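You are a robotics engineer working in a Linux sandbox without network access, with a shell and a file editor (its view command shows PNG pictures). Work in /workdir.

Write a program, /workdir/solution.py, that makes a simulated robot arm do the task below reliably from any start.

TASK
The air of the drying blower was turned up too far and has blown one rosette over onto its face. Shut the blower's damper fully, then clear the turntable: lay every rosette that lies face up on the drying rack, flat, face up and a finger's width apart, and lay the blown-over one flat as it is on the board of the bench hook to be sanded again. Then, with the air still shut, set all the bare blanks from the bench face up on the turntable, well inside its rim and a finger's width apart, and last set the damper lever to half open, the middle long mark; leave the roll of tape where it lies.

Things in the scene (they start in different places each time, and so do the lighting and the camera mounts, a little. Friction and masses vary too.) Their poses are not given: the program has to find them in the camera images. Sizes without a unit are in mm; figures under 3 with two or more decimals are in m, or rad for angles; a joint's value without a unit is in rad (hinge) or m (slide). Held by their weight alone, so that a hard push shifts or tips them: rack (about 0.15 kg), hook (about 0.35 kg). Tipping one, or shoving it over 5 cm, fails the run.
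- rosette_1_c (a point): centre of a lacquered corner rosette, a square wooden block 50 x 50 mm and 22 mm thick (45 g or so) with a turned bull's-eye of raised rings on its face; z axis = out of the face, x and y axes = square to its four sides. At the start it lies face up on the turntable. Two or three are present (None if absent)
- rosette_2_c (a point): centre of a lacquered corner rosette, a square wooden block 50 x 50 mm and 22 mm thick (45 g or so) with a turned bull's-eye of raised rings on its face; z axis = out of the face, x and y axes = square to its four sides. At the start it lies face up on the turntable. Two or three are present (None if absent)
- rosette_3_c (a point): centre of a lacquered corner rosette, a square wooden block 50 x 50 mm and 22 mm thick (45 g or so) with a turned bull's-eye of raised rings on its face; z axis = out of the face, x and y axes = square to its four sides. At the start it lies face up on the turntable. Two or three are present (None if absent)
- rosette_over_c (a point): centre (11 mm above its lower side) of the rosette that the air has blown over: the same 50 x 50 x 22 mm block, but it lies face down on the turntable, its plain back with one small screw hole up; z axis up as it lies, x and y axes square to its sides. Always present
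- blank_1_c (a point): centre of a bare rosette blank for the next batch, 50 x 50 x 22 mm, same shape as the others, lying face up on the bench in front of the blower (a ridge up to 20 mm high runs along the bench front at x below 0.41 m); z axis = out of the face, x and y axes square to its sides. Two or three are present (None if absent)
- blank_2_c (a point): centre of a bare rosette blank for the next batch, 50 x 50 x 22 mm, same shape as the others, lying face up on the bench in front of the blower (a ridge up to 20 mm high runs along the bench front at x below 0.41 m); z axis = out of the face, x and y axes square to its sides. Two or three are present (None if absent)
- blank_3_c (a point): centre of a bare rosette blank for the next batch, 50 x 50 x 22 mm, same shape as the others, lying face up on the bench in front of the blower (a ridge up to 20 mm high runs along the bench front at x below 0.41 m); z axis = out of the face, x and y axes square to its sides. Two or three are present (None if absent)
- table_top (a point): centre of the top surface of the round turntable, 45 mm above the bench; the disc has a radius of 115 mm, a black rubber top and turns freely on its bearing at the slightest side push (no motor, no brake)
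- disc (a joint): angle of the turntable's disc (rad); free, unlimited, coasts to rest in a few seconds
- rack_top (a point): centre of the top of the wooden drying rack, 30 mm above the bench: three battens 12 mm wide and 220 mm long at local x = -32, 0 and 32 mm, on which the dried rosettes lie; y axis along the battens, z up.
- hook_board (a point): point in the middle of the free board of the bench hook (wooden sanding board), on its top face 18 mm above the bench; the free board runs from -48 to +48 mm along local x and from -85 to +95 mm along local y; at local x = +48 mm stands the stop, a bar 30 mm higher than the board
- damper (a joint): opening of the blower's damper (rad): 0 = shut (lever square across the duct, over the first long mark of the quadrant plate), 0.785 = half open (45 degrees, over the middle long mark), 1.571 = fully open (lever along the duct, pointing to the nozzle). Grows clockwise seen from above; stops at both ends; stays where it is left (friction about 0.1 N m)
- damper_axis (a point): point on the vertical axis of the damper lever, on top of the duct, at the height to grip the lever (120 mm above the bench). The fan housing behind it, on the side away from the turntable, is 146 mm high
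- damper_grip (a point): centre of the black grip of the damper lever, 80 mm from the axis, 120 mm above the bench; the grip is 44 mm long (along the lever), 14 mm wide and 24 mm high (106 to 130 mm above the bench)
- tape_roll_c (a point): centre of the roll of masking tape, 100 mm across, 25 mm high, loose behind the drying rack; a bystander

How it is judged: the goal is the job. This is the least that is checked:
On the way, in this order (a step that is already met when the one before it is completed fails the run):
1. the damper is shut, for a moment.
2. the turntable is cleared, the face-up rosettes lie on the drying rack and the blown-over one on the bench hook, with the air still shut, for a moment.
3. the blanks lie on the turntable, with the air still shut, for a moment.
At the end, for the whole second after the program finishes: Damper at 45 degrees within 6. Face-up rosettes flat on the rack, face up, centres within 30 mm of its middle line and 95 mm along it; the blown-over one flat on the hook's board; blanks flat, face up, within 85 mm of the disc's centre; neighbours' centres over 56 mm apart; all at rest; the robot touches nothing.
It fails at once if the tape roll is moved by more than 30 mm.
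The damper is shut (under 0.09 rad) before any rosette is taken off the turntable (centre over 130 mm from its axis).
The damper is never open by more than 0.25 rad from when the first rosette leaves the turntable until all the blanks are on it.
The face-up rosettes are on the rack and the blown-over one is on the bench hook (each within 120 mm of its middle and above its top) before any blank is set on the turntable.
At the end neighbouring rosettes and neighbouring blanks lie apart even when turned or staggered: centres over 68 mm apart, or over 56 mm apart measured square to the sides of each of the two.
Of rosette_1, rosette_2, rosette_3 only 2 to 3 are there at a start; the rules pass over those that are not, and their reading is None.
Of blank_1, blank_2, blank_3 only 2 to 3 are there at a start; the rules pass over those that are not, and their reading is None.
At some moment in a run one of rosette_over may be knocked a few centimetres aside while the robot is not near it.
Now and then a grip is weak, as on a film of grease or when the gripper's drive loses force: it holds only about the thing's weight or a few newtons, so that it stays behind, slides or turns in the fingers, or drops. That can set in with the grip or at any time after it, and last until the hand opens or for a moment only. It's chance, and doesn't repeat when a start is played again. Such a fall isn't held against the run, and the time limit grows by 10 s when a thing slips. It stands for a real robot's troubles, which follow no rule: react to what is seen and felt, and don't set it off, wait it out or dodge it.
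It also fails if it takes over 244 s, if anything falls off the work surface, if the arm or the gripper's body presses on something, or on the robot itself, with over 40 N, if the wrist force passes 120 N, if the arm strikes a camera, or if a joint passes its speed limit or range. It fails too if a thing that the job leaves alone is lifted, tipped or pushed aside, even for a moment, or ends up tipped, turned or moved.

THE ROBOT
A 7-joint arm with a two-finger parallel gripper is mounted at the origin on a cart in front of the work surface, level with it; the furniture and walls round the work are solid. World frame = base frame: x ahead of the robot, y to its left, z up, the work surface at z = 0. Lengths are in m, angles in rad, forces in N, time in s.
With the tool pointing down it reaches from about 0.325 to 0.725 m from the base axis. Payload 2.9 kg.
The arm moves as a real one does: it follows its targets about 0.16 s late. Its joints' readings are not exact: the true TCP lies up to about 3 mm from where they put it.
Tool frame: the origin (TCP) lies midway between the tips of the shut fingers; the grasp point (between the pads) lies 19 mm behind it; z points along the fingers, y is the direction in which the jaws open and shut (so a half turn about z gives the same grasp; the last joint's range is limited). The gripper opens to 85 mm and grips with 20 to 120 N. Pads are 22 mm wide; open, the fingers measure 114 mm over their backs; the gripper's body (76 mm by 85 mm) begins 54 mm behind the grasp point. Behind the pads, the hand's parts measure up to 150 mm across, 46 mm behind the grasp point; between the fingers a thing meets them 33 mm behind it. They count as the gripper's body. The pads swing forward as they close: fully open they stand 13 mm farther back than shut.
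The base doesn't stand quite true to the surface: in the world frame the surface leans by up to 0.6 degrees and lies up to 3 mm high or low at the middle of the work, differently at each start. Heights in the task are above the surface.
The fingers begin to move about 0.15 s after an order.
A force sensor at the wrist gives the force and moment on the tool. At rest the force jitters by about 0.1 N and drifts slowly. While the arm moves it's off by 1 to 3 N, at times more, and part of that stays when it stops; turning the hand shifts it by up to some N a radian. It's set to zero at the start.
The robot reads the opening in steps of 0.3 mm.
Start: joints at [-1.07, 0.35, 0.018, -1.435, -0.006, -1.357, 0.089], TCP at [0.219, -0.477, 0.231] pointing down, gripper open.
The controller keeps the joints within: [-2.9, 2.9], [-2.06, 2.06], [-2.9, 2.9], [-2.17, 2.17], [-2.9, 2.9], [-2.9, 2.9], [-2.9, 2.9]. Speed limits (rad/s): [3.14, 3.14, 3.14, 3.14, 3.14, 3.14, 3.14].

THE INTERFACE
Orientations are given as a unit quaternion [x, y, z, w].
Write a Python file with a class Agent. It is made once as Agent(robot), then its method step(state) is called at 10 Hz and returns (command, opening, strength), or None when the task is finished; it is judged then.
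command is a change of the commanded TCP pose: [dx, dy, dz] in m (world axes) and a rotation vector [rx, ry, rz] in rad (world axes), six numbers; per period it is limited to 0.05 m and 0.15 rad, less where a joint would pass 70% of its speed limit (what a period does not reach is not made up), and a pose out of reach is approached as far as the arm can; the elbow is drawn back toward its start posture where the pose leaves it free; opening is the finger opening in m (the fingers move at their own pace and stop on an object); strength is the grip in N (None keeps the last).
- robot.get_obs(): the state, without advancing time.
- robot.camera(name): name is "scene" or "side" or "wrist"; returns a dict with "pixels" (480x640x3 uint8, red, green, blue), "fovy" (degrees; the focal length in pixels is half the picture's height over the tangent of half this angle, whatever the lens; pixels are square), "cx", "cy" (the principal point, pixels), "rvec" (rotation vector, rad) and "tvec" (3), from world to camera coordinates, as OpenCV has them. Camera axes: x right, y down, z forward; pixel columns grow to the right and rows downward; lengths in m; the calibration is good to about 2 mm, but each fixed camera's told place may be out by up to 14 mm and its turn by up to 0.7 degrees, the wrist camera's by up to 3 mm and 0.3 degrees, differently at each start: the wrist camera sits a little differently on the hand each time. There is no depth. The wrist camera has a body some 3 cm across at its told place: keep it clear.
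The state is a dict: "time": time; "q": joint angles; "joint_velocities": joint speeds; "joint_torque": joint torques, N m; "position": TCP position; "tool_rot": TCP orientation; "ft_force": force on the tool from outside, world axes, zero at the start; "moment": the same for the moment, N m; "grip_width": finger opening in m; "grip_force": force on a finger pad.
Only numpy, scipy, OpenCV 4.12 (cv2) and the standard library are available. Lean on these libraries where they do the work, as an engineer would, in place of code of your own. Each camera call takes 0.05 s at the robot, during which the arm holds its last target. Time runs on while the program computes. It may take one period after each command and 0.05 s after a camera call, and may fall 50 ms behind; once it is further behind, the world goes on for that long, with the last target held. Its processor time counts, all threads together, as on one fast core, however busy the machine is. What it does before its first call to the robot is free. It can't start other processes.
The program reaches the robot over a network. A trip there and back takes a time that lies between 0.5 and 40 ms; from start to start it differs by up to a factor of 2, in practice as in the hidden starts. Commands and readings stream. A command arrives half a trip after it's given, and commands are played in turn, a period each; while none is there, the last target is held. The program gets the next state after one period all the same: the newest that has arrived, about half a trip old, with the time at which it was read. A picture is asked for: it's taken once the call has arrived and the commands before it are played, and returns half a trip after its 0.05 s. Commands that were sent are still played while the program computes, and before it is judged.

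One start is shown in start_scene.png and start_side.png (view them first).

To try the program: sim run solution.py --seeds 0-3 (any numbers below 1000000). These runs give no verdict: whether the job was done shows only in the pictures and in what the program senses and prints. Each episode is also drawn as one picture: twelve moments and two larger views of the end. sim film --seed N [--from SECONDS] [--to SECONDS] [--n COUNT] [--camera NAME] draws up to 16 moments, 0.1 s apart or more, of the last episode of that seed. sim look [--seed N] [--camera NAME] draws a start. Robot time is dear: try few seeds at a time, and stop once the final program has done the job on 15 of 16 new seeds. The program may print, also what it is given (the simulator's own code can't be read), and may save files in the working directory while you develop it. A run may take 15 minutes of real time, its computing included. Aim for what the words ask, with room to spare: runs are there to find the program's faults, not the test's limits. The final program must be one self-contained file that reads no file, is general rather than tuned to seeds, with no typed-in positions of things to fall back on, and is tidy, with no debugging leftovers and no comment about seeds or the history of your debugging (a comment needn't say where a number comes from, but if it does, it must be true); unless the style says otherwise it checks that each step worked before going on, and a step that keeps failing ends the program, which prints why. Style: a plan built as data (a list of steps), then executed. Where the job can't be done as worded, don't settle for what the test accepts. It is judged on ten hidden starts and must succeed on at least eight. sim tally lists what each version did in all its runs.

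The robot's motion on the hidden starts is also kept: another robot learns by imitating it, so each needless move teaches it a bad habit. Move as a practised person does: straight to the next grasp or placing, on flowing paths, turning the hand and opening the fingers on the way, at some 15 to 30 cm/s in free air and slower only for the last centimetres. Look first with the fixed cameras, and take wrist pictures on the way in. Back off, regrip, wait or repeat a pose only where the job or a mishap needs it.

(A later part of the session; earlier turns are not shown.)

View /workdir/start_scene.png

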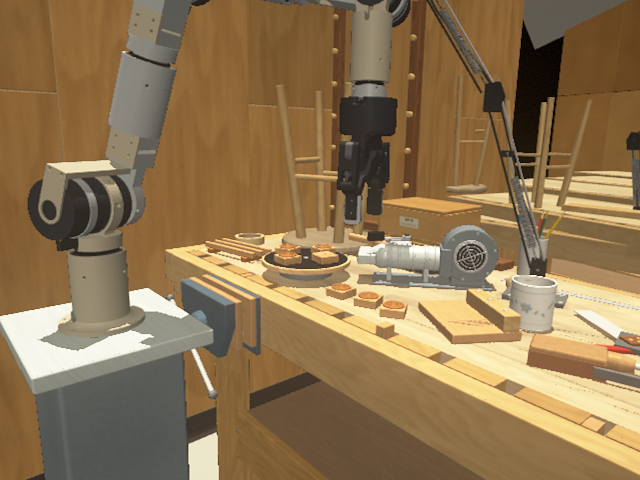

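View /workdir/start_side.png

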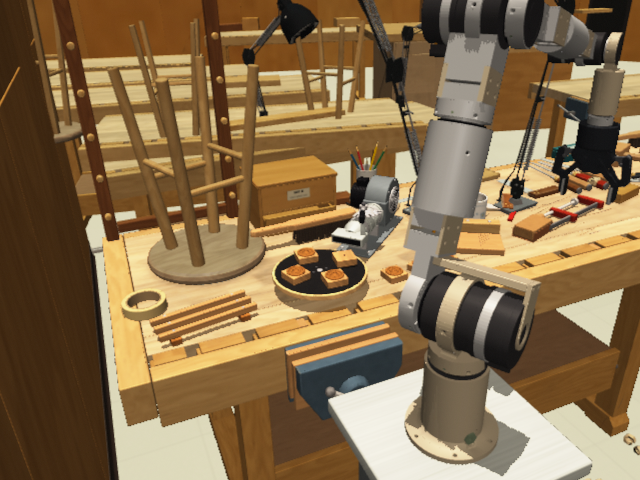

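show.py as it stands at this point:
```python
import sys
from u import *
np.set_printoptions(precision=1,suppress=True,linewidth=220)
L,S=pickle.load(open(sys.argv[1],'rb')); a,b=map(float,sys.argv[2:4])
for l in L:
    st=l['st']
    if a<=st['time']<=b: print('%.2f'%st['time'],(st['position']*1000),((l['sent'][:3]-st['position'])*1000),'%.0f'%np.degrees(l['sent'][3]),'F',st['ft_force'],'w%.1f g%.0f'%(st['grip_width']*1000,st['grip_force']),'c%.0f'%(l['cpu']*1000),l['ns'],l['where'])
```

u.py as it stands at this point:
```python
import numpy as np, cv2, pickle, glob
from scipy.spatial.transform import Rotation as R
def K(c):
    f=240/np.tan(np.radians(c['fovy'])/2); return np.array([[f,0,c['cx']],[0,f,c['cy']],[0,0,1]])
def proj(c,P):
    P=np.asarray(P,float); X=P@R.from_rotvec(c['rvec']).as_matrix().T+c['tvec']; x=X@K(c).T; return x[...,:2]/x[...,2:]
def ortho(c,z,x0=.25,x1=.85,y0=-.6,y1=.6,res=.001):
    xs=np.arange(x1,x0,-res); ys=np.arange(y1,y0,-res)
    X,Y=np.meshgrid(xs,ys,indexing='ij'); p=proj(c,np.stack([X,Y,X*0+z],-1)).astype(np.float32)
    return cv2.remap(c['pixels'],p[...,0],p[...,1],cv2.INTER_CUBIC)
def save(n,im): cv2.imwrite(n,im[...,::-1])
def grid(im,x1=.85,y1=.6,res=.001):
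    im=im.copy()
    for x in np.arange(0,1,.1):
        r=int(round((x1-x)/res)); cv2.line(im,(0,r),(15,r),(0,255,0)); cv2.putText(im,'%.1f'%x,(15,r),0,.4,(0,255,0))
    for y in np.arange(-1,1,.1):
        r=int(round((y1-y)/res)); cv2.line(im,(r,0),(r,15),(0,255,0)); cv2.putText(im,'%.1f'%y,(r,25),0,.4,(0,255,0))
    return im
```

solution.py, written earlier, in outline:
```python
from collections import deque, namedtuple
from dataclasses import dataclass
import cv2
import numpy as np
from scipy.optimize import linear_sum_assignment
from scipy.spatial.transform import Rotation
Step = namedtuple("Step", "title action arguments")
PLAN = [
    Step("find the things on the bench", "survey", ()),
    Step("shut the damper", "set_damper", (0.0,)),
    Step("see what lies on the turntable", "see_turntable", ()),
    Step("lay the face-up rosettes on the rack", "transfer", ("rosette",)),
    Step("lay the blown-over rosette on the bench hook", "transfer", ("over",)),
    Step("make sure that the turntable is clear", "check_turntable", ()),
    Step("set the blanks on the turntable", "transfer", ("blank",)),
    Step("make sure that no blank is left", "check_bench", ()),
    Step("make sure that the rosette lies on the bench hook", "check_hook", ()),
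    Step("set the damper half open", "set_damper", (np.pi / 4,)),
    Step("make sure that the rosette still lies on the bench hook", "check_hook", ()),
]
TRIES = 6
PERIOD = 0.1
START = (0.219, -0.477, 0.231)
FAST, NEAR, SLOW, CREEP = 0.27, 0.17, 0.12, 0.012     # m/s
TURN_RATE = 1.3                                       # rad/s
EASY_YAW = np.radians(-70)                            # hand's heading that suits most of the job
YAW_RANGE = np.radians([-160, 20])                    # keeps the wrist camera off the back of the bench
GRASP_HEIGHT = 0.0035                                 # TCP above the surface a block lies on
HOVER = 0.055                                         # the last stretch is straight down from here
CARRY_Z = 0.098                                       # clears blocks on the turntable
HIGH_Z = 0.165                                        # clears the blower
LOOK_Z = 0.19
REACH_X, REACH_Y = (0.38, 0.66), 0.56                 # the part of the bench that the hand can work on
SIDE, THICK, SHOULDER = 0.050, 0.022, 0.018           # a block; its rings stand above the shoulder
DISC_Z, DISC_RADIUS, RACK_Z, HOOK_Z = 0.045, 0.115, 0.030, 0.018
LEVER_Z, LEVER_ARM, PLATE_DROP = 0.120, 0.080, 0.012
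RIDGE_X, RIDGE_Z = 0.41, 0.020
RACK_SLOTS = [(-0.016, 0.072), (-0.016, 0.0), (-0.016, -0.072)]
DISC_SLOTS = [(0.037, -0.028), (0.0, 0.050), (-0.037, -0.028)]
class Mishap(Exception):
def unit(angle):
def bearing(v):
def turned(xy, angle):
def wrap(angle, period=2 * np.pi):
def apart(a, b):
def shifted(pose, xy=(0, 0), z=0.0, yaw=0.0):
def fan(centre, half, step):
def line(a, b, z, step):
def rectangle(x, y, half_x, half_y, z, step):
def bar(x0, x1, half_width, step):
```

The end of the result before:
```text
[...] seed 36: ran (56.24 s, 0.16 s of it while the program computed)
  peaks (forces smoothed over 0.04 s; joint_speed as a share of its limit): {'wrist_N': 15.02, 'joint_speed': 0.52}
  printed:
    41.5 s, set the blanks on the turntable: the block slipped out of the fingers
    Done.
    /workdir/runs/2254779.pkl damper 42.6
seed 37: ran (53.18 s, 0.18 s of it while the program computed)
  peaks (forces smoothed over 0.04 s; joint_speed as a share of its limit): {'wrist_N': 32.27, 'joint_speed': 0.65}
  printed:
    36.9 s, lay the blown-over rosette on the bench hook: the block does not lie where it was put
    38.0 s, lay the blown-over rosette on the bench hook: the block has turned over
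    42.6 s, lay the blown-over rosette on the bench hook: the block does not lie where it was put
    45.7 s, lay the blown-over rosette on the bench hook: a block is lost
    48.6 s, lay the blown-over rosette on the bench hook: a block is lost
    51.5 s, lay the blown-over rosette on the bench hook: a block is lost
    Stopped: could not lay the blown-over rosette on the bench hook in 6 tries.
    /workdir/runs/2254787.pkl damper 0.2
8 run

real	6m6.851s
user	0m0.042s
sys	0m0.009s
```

```bash
cd /workdir; cat > multi.py <<'E'
import sys,subprocess,cv2,numpy as np,pickle
ims=[]
for a in sys.argv[1:]:
    f,ts=a.split(':'); L,S=pickle.load(open('runs/%s.pkl'%f,'rb'))
    lo,hi=map(float,ts.split('-')); idx=[i for i,c in enumerate(S) if lo<=c['t']<=hi and c['name']=='wrist']
    for i in idx:
        subprocess.run(['python3','sheet.py','runs/%s.pkl'%f,'[%d]'%i]); ims.append(cv2.imread('o.png')[:,:640])
n=3 if len(ims)<=9 else 4
while len(ims)%n: ims.append(ims[0]*0)
o=np.vstack([np.hstack(ims[i:i+n]) for i in range(0,len(ims),n)])
cv2.imwrite('o.png',cv2.resize(o,(1920,int(o.shape[0]*1920/o.shape[1])),interpolation=cv2.INTER_AREA))
E
python3 multi.py 2252747:26-36 2254787:33-43; python3 show.py runs/2253525.pkl 6 8.2|cut -c1-130;python3 show.py runs/2253347.pkl 70.8 73.5|cut -c1-130
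```

View /workdir/o.png

```text
6.00 [ 582.5 -191.9  113.1] [  5.4 -18.9   0. ] 23 F [ 1.8 -0.3  4.4] w13.4 g26 c0 5 set_damper/swing/follow
6.10 [ 583.9 -198.9  113. ] [  6.5 -17.5   0. ] 28 F [ 1.4 -0.5  5.3] w13.4 g26 c0 5 set_damper/swing
6.20 [ 585.8 -205.7  113.1] [  6.5 -14.6  -0. ] 31 F [2. 0. 5.] w13.4 g26 c0 5 set_damper/swing
6.30 [ 588.2 -211.9  113.1] [  5.4 -10.8  -0. ] 33 F [ 2.5 -0.4  4.5] w13.4 g26 c0 5 set_damper/swing
6.40 [ 590.5 -216.8  113.1] [ 3.5 -6.6 -0. ] 33 F [ 3.  -0.2  4.7] w13.4 g26 c0 5 set_damper/swing
6.50 [ 592.4 -220.2  113.1] [ 1.7 -3.1 -0. ] 33 F [2.7 0.1 4.3] w13.4 g26 c0 5 set_damper/swing
6.60 [ 593.6 -222.3  113.1] [ 0.9 -1.8 -0.1] 34 F [ 3.6 -0.3  4. ] w13.4 g26 c0 5 set_damper/feel
6.70 [ 594.3 -223.5  113.1] [ 0.7 -1.3 -0.1] 34 F [ 5.  -0.4  2. ] w13.4 g25 c0 5 set_damper/feel
6.80 [ 594.9 -224.4  113.2] [ 0.7 -1.3 -0.1] 35 F [ 5.2 -0.8  1.3] w13.4 g25 c0 5 set_damper/feel
6.90 [ 595.4 -225.2  113.2] [ 0.7 -1.2 -0.1] 36 F [ 5.3 -0.9  1.8] w13.4 g25 c0 5 set_damper/feel
7.00 [ 595.9 -225.9  113.2] [ 0.7 -1.2 -0.1] 37 F [ 5.1 -0.7  1.9] w13.4 g25 c0 5 set_damper/feel
7.10 [ 596.4 -226.6  113.1] [ 0.9 -1.3 -0.1] 37 F [ 4.3 -0.3  2.5] w13.4 g26 c0 5 set_damper/feel
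7.20 [ 596.5 -226.6  113.1] [ 1.4 -2.1 -0.1] 38 F [3.2 0.3 3.1] w13.4 g28 c0 5 set_damper/feel
7.30 [ 596.5 -226.7  113.2] [ 1.9 -2.7 -0.1] 39 F [1.6 1.2 4. ] w13.4 g32 c0 5 set_damper/feel
7.40 [ 596.5 -226.8  113.1] [ 1.  -1.3 -0. ] 38 F [-0.3  2.5  5.1] w13.4 g37 c0 5 set_damper/release
7.50 [ 596.6 -226.8  113.1] [ 0.9 -1.3 -0.1] 38 F [-0.2  2.9  5.3] w13.4 g41 c0 5 set_damper/release
7.60 [ 596.9 -226.4  112.9] [ 0.6 -1.7  0.2] 38 F [1.1 4.3 0.2] w15.7 g1 c0 5 set_damper/release
7.70 [ 596.  -227.9  112.2] [ 1.5 -0.2  2.6] 38 F [0.1 0.  0.6] w30.3 g0 c0 5 set_damper/glide/follow
7.80 [ 595.3 -229.3  112.4] [2.2 1.2 7.6] 38 F [ 0.2 -0.1  0.2] w44.3 g0 c0 5 set_damper/glide/follow
7.90 [ 595.6 -230.7  113.4] [ 1.9  2.6 15.1] 38 F [-0.3 -0.1 -0.2] w45.1 g0 c0 5 set_damper/glide/follow
8.00 [ 596.1 -231.8  115.5] [ 1.4  3.7 25.1] 38 F [-0.1  0.1  0.2] w45.1 g0 c0 5 set_damper/glide/follow
8.10 [ 595.1 -232.1  119.1] [ 2.4  4.  30.1] 38 F [ 0.  -0.1 -0.6] w45.1 g0 c27 6 back_off/release
70.86 [ 618.6 -224.1  115.2] [ 0.8  1.6 -3.1] 35 F [0.3 0.1 0.6] w45.1 g0 c0 33 set_damper/close
70.96 [ 618.9 -223.3  113.5] [ 0.5  0.8 -1.5] 35 F [ 0.1 -0.2  0.8] w45.1 g0 c0 33 set_damper/close
71.06 [ 618.8 -222.8  112.6] [ 0.5  0.3 -0.5] 35 F [ 0.1 -0.2  0.7] w42.5 g0 c0 33 set_damper/close
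71.16 [ 618.4 -222.7  111.9] [1.  0.2 0.2] 35 F [ 0.  -0.3  0.6] w27.9 g0 c0 33 set_damper/close
71.26 [ 617.4 -221.8  111.3] [ 1.9 -0.7  0.7] 35 F [-8.3  4.  11. ] w13.4 g26 c0 33 set_damper/close
71.36 [ 617.4 -221.8  111.4] [1.5 0.  0.6] 35 F [-2.4  0.9  6.8] w13.4 g26 c0 33 set_damper/swing/follow
71.46 [ 617.4 -221.8  111.5] [0.2 2.2 0.6] 33 F [-1.9  0.6  5.2] w13.4 g26 c0 33 set_damper/swing/follow
71.56 [ 617.4 -221.8  111.5] [-1.8  5.8  0.6] 30 F [-1.  -0.2  4.2] w13.4 g25 c0 33 set_damper/swing/follow
71.66 [ 617.1 -221.2  111.4] [-4.1 10.5  0.6] 26 F [-2.7  0.2  6. ] w13.4 g26 c0 33 set_damper/swing/follow
71.76 [ 615.9 -219.5  111.3] [-5.6 14.9  0.8] 21 F [-7.1  1.7 13.8] w13.4 g29 c0 33 set_damper/swing/follow
71.86 [ 613.6 -215.9  111.3] [-5.5 17.6  0.8] 16 F [-8.7  1.3 15.4] w13.4 g29 c0 33 set_damper/swing/follow
71.96 [ 610.9 -210.9  111.3] [-4.3 19.   0.8] 11 F [-9.6  1.1 16.2] w13.4 g29 c0 33 set_damper/swing/follow
72.06 [ 608.4 -205.1  111.4] [-2.8 19.8  0.7] 7 F [-10.    1.6  14.9] w13.4 g29 c0 33 set_damper/swing/follow
72.16 [ 606.2 -198.8  111.4] [-1.1 20.2  0.7] 2 F [-11.    1.7  15.9] w13.4 g28 c0 33 set_damper/swing/follow
72.26 [ 604.6 -192.3  111.4] [ 0.5 19.5  0.7] -2 F [-10.8   1.   15.6] w13.4 g28 c0 33 set_damper/swing
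72.36 [ 603.5 -185.7  111.4] [ 1.7 17.   0.7] -5 F [-11.7   1.5  16.4] w13.4 g28 c0 33 set_damper/swing
72.46 [ 603.  -179.4  111.3] [ 2.4 13.3  0.7] -7 F [-12.1   2.5  16.4] w13.4 g27 c0 33 set_damper/swing
72.56 [ 602.9 -174.1  111.3] [2.5 8.8 0.7] -8 F [-12.7   2.   16.2] w13.4 g27 c0 33 set_damper/swing
72.66 [ 603.1 -170.4  111.3] [2.4 5.1 0.7] -8 F [-11.7   2.7  16.2] w13.4 g27 c0 33 set_damper/swing
72.76 [ 603.3 -168.2  111.3] [2.1 2.9 0.7] -8 F [-11.2   2.3  16. ] w13.4 g27 c0 33 set_damper/release
72.86 [ 603.4 -167.2  111.3] [2.  1.9 0.7] -8 F [-11.4   2.1  16. ] w13.4 g27 c0 33 set_damper/release
72.96 [ 605.1 -167.1  110.9] [0.3 1.8 1.2] -8 F [ 0.3 -0.7  0.8] w15.7 g0 c0 33 set_damper/release
73.06 [ 609.1 -160.8  109.9] [-3.7 -4.4  3.8] -8 F [-0.5 -0.6  1.4] w30.6 g0 c0 33 set_damper/glide/follow
73.16 [ 609.3 -157.4  109. ] [-3.9 -7.9  9.9] -8 F [0.8 1.7 0.1] w44.3 g0 c0 33 set_damper/glide/follow
73.26 [ 607.3 -163.   110.4] [-1.9 -2.3 17.1] -8 F [ 0.  -0.1 -0. ] w45.1 g0 c0 33 set_damper/glide/follow
73.36 [ 603.9 -167.1  113.6] [ 1.5  1.8 26. ] -8 F [-0.2 -1.1  0.5] w45.1 g0 c0 33 set_damper/glide/follow
73.46 [ 602.  -164.9  119.2] [ 3.4 -0.4 29. ] -8 F [-0.3  0.1  0.1] w45.1 g0 c25 34 back_off/release
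```

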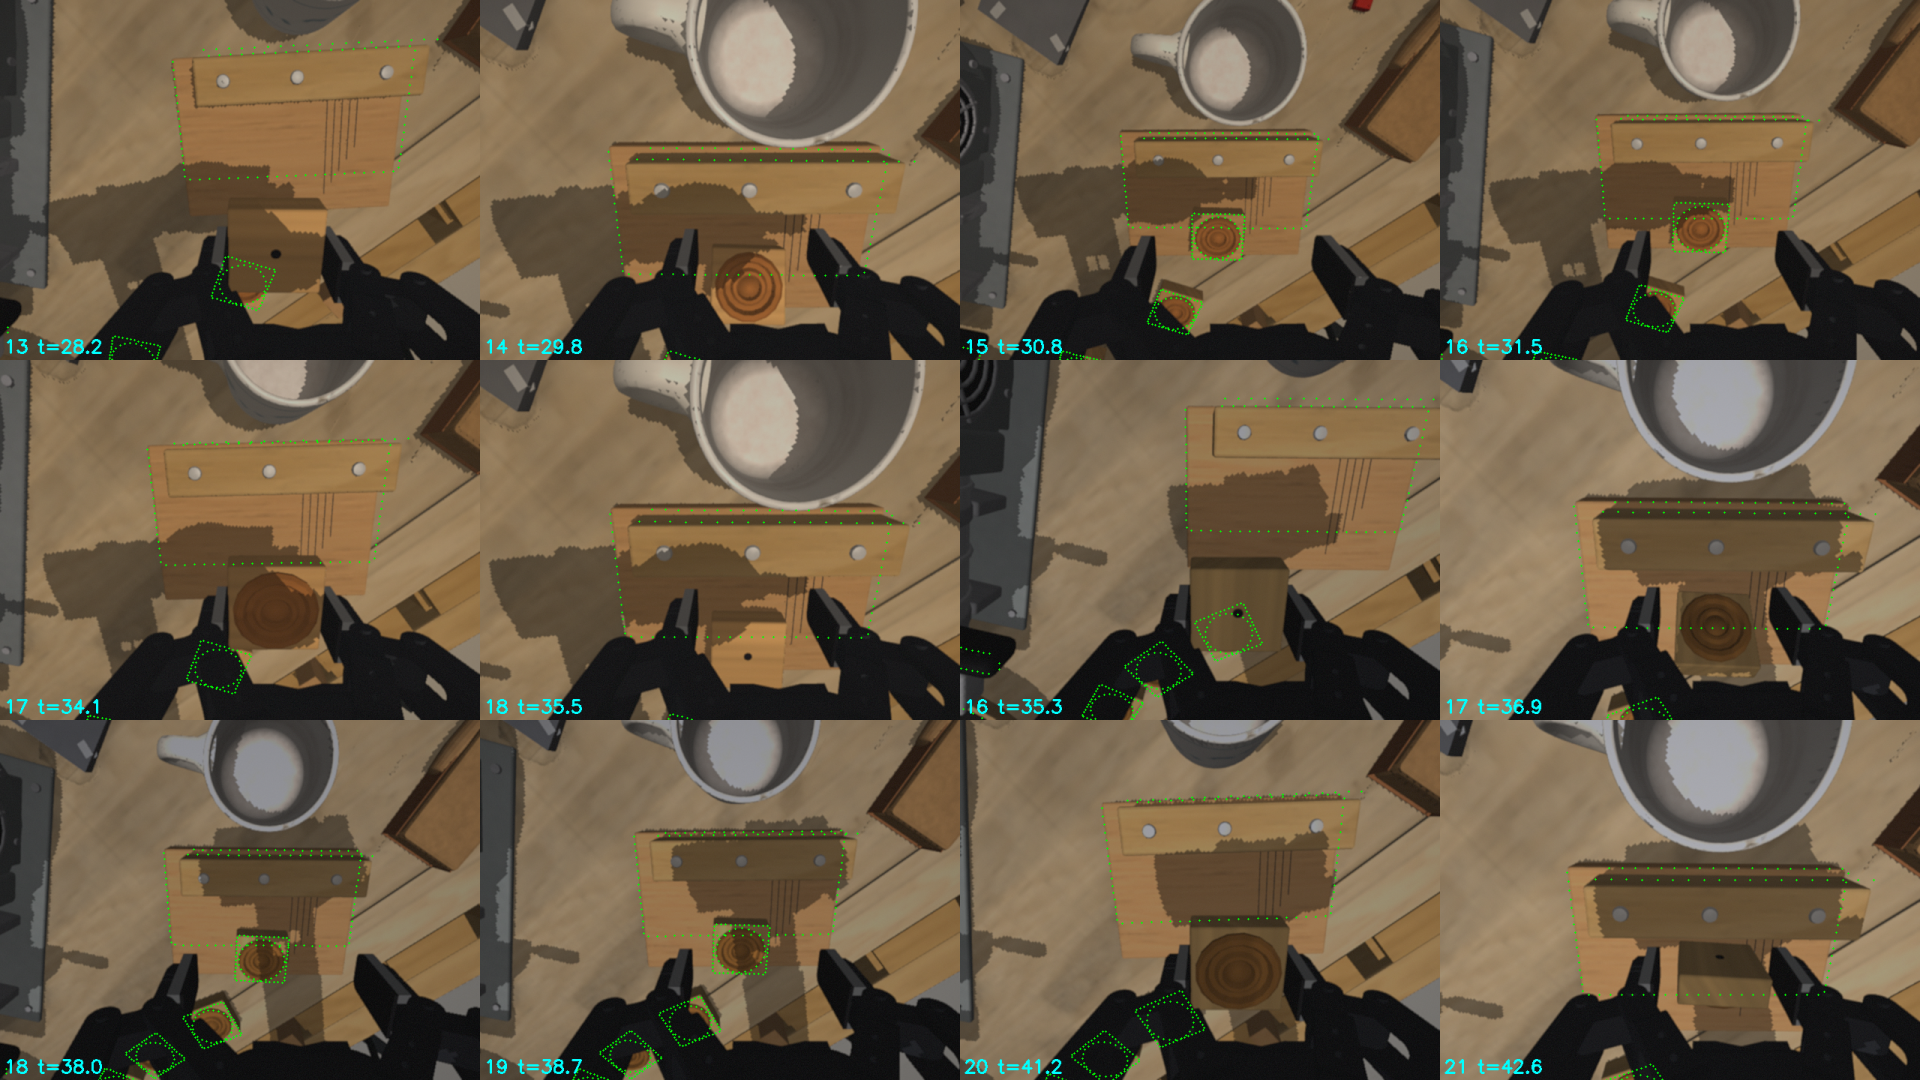

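```bash
cd /workdir; cat > t10.py <<'E'
from u import *
from solution import *
def loc(c,p,h=.12,res=.0005):
    g=np.arange(-h,h,res);X,Y=np.meshgrid(g,g);P=np.dstack([turned(np.dstack([X,-Y]),p[3])+p[:2],X*0+p[2]])
    im=cv2.remap(c['pixels'],proj(c,P).astype(np.float32),None,cv2.INTER_CUBIC)
    for k in range(0,len(g),40): im[k,::4]=(0,0,255);im[::4,k]=(0,0,255)
    return im
L,S=pickle.load(open('runs0/2240599.pkl','rb'));h=L[-1]['w']['hook'].copy();h[2]=.0105
h=refine(View(S[17]),HOOK,h,give=.0003)
a=[loc(S[17],h),loc(S[17],h+[0,0,.03,0]),loc(S[18],h+[0,0,.03,0]),loc(S[18],h)]
b=[]
for f,i in(('2253525',5),('2253525',6),('2254791',5),('2253347',33)):
    L,S=pickle.load(open('runs/%s.pkl'%f,'rb'));w=next(l for l in L if l['ns']>i)['w'];v=View(S[i])
    im=cv2.resize(S[i]['pixels'],None,fx=2,fy=2,interpolation=cv2.INTER_CUBIC)
    for u in np.vstack([v.project(posed(LEVER,w['lever'])[0]),v.project(posed(QUADRANT,w['quadrant'])[0])]): cv2.circle(im,tuple((u*2+.5).round().astype(int)),1,(0,255,0),-1)
    b.append(im[150:800,420:900]);print(w['lever'],np.degrees(wrap(w['quadrant'][3]-w['lever'][3])))
save('o.png',np.vstack([np.hstack(a),np.hstack(b)]))
E
python3 t10.py; python3 show.py runs/2254791.pkl 6 8.2|cut -c1-130
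```

View /workdir/o.png

```text
[ 0.66568448 -0.17778081  0.12101435  3.7721297 ] 4.199999999999993
[ 0.6657962  -0.17765351  0.12096987  3.7712508 ] 4.199999999999993
[ 0.66215484 -0.16524226  0.11972586  3.84574773] 3.7999999999999927
[ 0.6825021  -0.17812014  0.1199585   3.01333984] 41.8
6.05 [ 582.2 -196.   111.1] [  9.7 -15.    0.6] 32 F [-3.4  1.4  5.1] w13.4 g21 c0 5 set_damper/swing
6.15 [ 584.7 -202.5  111.1] [  9.4 -12.1   0.6] 35 F [-1.9  0.8  3.8] w13.4 g21 c0 5 set_damper/swing
6.25 [ 587.6 -208.4  111.1] [ 7.9 -8.3  0.6] 37 F [-1.5  1.2  4.8] w13.4 g21 c0 5 set_damper/swing
6.35 [ 590.3 -213.2  111.1] [ 5.7 -4.3  0.6] 38 F [-1.1  0.5  3.9] w13.4 g20 c0 5 set_damper/swing
6.45 [ 592.4 -216.4  111. ] [ 3.6 -1.1  0.7] 38 F [-0.5  1.1  3.7] w13.4 g20 c0 5 set_damper/swing
6.55 [ 593.6 -218.1  111. ] [2.9 0.  0.7] 38 F [-1.1  0.8  3.5] w13.4 g20 c0 5 set_damper/feel
6.65 [ 594.4 -219.1  111. ] [2.7 0.3 0.7] 39 F [-0.5  1.1  1.7] w13.4 g20 c0 5 set_damper/feel
6.75 [ 595.  -219.9  111.1] [2.7 0.4 0.6] 40 F [-0.2  0.5  0. ] w13.4 g20 c0 5 set_damper/feel
6.85 [ 595.6 -220.6  111.1] [2.7 0.3 0.6] 40 F [ 0.1 -0.7 -1.5] w13.4 g20 c0 5 set_damper/feel
6.95 [ 596.2 -221.5  111.2] [2.7 0.4 0.5] 41 F [ 0.4  0.2 -2.5] w13.4 g20 c0 5 set_damper/feel
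7.05 [ 596.7 -221.9  111.2] [2.9 0.2 0.5] 42 F [ 0.2  0.8 -3.2] w13.4 g20 c0 5 set_damper/feel
7.15 [ 596.7 -222.   111.2] [ 3.5 -0.5  0.5] 42 F [-1.6  1.1 -3. ] w13.4 g23 c0 5 set_damper/feel
7.25 [ 596.8 -222.1  111.2] [ 1.7 -0.2  0.3] 42 F [-4.6  2.7 -1.6] w13.4 g28 c0 5 set_damper/release
7.35 [ 596.9 -222.1  111.2] [ 1.6 -0.2  0.3] 42 F [-6.7  3.8 -0.2] w13.4 g32 c0 5 set_damper/release
7.45 [ 597.  -221.9  111.2] [ 1.6 -0.4  0.3] 42 F [-1.2  4.7 -4.9] w14.8 g4 c0 5 set_damper/release
7.55 [ 599.5 -222.   112.6] [-1.  -0.3  0.5] 42 F [ 0.2 -0.1  0.9] w29.4 g0 c0 5 set_damper/glide/follow
7.65 [ 599.4 -221.   112.5] [-0.9 -1.2  5.8] 42 F [-0.2  0.1  0.4] w44.0 g0 c0 5 set_damper/glide/follow
7.75 [ 599.8 -220.5  113.1] [-1.3 -1.8 13.8] 42 F [-0.2  0.1 -0.1] w45.1 g0 c0 5 set_damper/glide/follow
7.85 [ 600.4 -219.9  114.7] [-1.9 -2.4 24.2] 42 F [ 0.3  0.2 -0.3] w45.1 g0 c0 5 set_damper/glide/follow
7.95 [ 600.1 -218.7  117.8] [-1.6 -3.6 29.7] 42 F [ 0.6  1.3 -0.7] w45.1 g0 c24 6 back_off/release
8.13 [ 599.  -221.7  132.9] [-0.5 -0.5 16.4] 42 F [ 0.5 -0.4  0.3] w45.1 g0 c0 6 back_off/release
```

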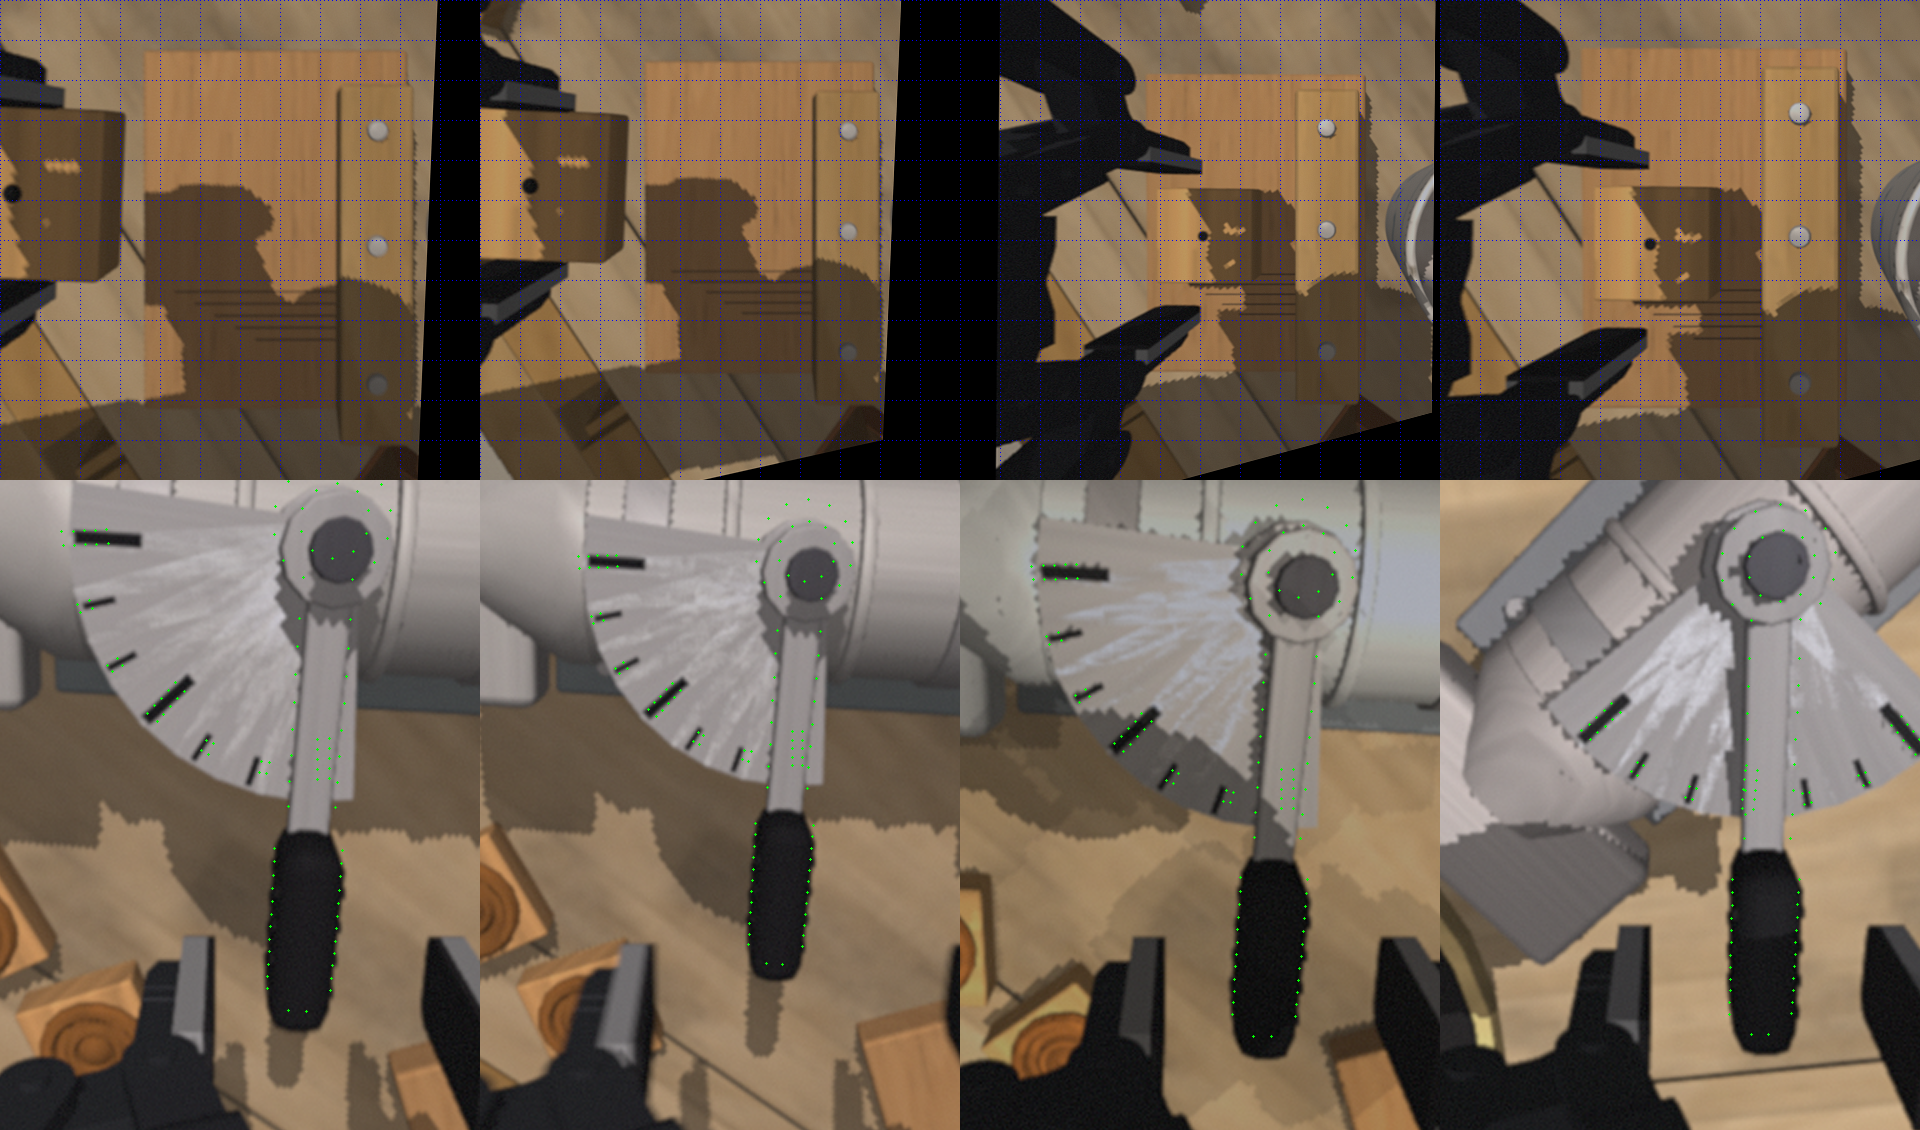

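```bash
cd /workdir; python3 multi.py 2254929:23-39 2254779:41-43; python3 show.py runs/2254929.pkl 25 27|cut -c1-130;python3 show.py runs/2254779.pkl 40.2 41.7|cut -c1-130
```

View /workdir/o.png

```text
25.02 [456.6 -44.2  89.4] [ -1.1   0.6 -28.5] -30 F [-0.1  0.2 -0.2] w70.1 g0 c0 14 transfer/pick/lower/follow
25.12 [456.4 -44.4  79.2] [ -0.9   0.8 -24.9] -30 F [-0.6  0.3 -0. ] w70.1 g0 c0 14 transfer/pick/lower/follow
25.23 [456.  -44.3  69.7] [ -0.5   0.7 -20.3] -30 F [-0.1  0.5 -0.1] w70.1 g0 c0 14 transfer/pick/lower/follow
25.32 [455.7 -44.1  61.5] [ -0.2   0.5 -15.3] -30 F [0.4 0.5 0.1] w70.1 g0 c0 14 transfer/pick/lower/follow
25.43 [455.5 -43.9  55. ] [  0.    0.3 -10.7] -30 F [-0.4  0.4 -0.3] w70.1 g0 c0 14 transfer/pick/lower/follow
25.52 [455.4 -43.9  50.2] [ 0.1  0.3 -6.5] -30 F [-0.1 -0.  -0.2] w70.1 g0 c0 14 transfer/pick/lower/follow
25.62 [455.4 -43.8  47. ] [ 0.1  0.2 -3.3] -30 F [ 0.1  0.2 -0. ] w70.1 g0 c0 14 transfer/pick/close
25.73 [455.4 -43.7  45.2] [ 0.2  0.1 -1.5] -30 F [-0.2 -0.  -0.1] w70.1 g0 c0 14 transfer/pick/close
25.82 [455.4 -43.7  44.4] [ 0.1  0.1 -0.7] -30 F [-0.2 -0.  -0.2] w68.6 g0 c0 14 transfer/pick/close
25.93 [455.4 -43.6  44.1] [ 0.1 -0.  -0.4] -30 F [-0.3  0.4 -0.1] w54.6 g0 c0 14 transfer/pick/close
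26.02 [455.8 -43.5  44.3] [-0.2 -0.1 -0.6] -30 F [-0.2  0.9  9.3] w49.0 g43 c0 14 transfer/pick/close
26.12 [455.8 -43.6  44.3] [-0.3 -0.   1.7] -30 F [-0.4 -0.3  7.2] w49.0 g43 c0 14 transfer/place/rise/glide/follow
26.23 [455.8 -43.5  44.1] [-0.3 -0.1  8.6] -30 F [-0.2  0.1  0.3] w49.3 g33 c0 14 transfer/place/rise/glide/follow
26.32 [455.6 -43.8  44.1] [-0.1  0.2 19.9] -30 F [ 0.7 -0.2  0. ] w49.9 g1 c0 14 transfer/place/rise/glide/follow
26.43 [452.3 -43.9  44.8] [ 3.9 -2.9 32.8] -30 F [-0.2  0.  -0.7] w49.9 g1 c0 14 transfer/place/approach/travel/follow
26.52 [451.1 -43.8  52.4] [  7.  -12.5  36.6] -30 F [ 0.2  0.3 -0.5] w49.9 g1 c0 14 transfer/place/approach/travel/follow
26.62 [453.4 -44.3  64.9] [  7.7 -27.8  30.8] -30 F [-0.1  0.8  0.6] w49.0 g0 c0 14 transfer/place/approach/travel/follow
26.73 [455.9 -45.9  77.4] [  7.7 -39.3  20.3] -30 F [-0.2  0.6 -0.1] w35.3 g0 c0 14 back_off/release
26.82 [459.2 -55.9  87.4] [  5.3 -33.3   9.7] -30 F [ 0.2 -0.2  1. ] w19.3 g0 c0 14 back_off/release
26.93 [461.5 -71.4  94. ] [  2.4 -15.4   2.6] -30 F [-0.4  0.4  0.2] w7.1 g0 c0 14 back_off/release
40.27 [ 470.5 -166.6    7.9] [ 0.1 -0.5 -5.9] -99 F [-0.5  0.4 -1. ] w70.1 g0 c1 19 transfer/pick/lower/follow
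40.37 [ 470.6 -166.6    5. ] [ 0.1 -0.5 -3. ] -99 F [-0.3  0.1 -0.2] w70.1 g0 c0 19 transfer/pick/close
40.47 [ 470.5 -166.8    3.4] [ 0.1 -0.3 -1.4] -99 F [-0.1  0.1 -0.5] w70.1 g0 c0 19 transfer/pick/close
40.57 [ 470.5 -167.     2.7] [ 0.1 -0.1 -0.7] -99 F [-0.1  0.2 -0.2] w67.7 g0 c0 19 transfer/pick/close
40.67 [ 470.5 -167.2    2.4] [ 0.1  0.1 -0.3] -99 F [ 0.4 -0.1 -0.4] w53.2 g0 c0 19 transfer/pick/close
40.77 [ 471.3 -167.5    2.5] [-0.7  0.4 -0.5] -99 F [0.3 0.3 4.8] w49.0 g44 c0 19 transfer/pick/close
40.87 [ 471.4 -167.5    2.3] [-0.8  0.4  1.7] -99 F [0.1 0.  4.4] w49.0 g44 c0 19 transfer/place/rise/glide/follow
40.97 [ 470.9 -167.2    1.4] [-0.3  0.1  8.6] -99 F [0.4 0.1 0.4] w49.9 g7 c0 19 transfer/place/rise/glide/follow
41.07 [ 470.8 -167.2    1.2] [-0.1  0.2 18.8] -99 F [ 0.5  0.1 -0.5] w49.9 g1 c0 19 transfer/place/rise/glide/follow
41.17 [ 469.1 -167.     3.7] [ 1.6 -0.1 30.3] -99 F [ 0.6 -0.  -1. ] w49.9 g1 c0 19 transfer/place/rise/glide/follow
41.27 [ 466.8 -166.8   10.7] [ 3.8 -0.3 39.3] -99 F [-1.   0.9 -0.8] w49.9 g1 c0 19 transfer/place/rise/glide/follow
41.37 [ 466.4 -167.    22.6] [ 4.2 -0.1 43.4] -99 F [-0.4  0.  -0.1] w49.3 g0 c0 19 transfer/place/rise/glide/follow
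41.47 [ 467.9 -167.5   37.5] [ 2.7  0.4 38.5] -99 F [ 0.2  0.6 -0.2] w35.6 g0 c0 19 back_off/release
41.57 [ 468.2 -167.7   52.7] [ 2.5  0.6 25.3] -99 F [-0.2 -0.4 -0. ] w19.6 g0 c0 19 back_off/release
41.67 [ 468.7 -167.4   65.5] [ 1.9  0.3 10.5] -99 F [-0.   0.7  0.3] w10.1 g0 c0 19 back_off/release
```

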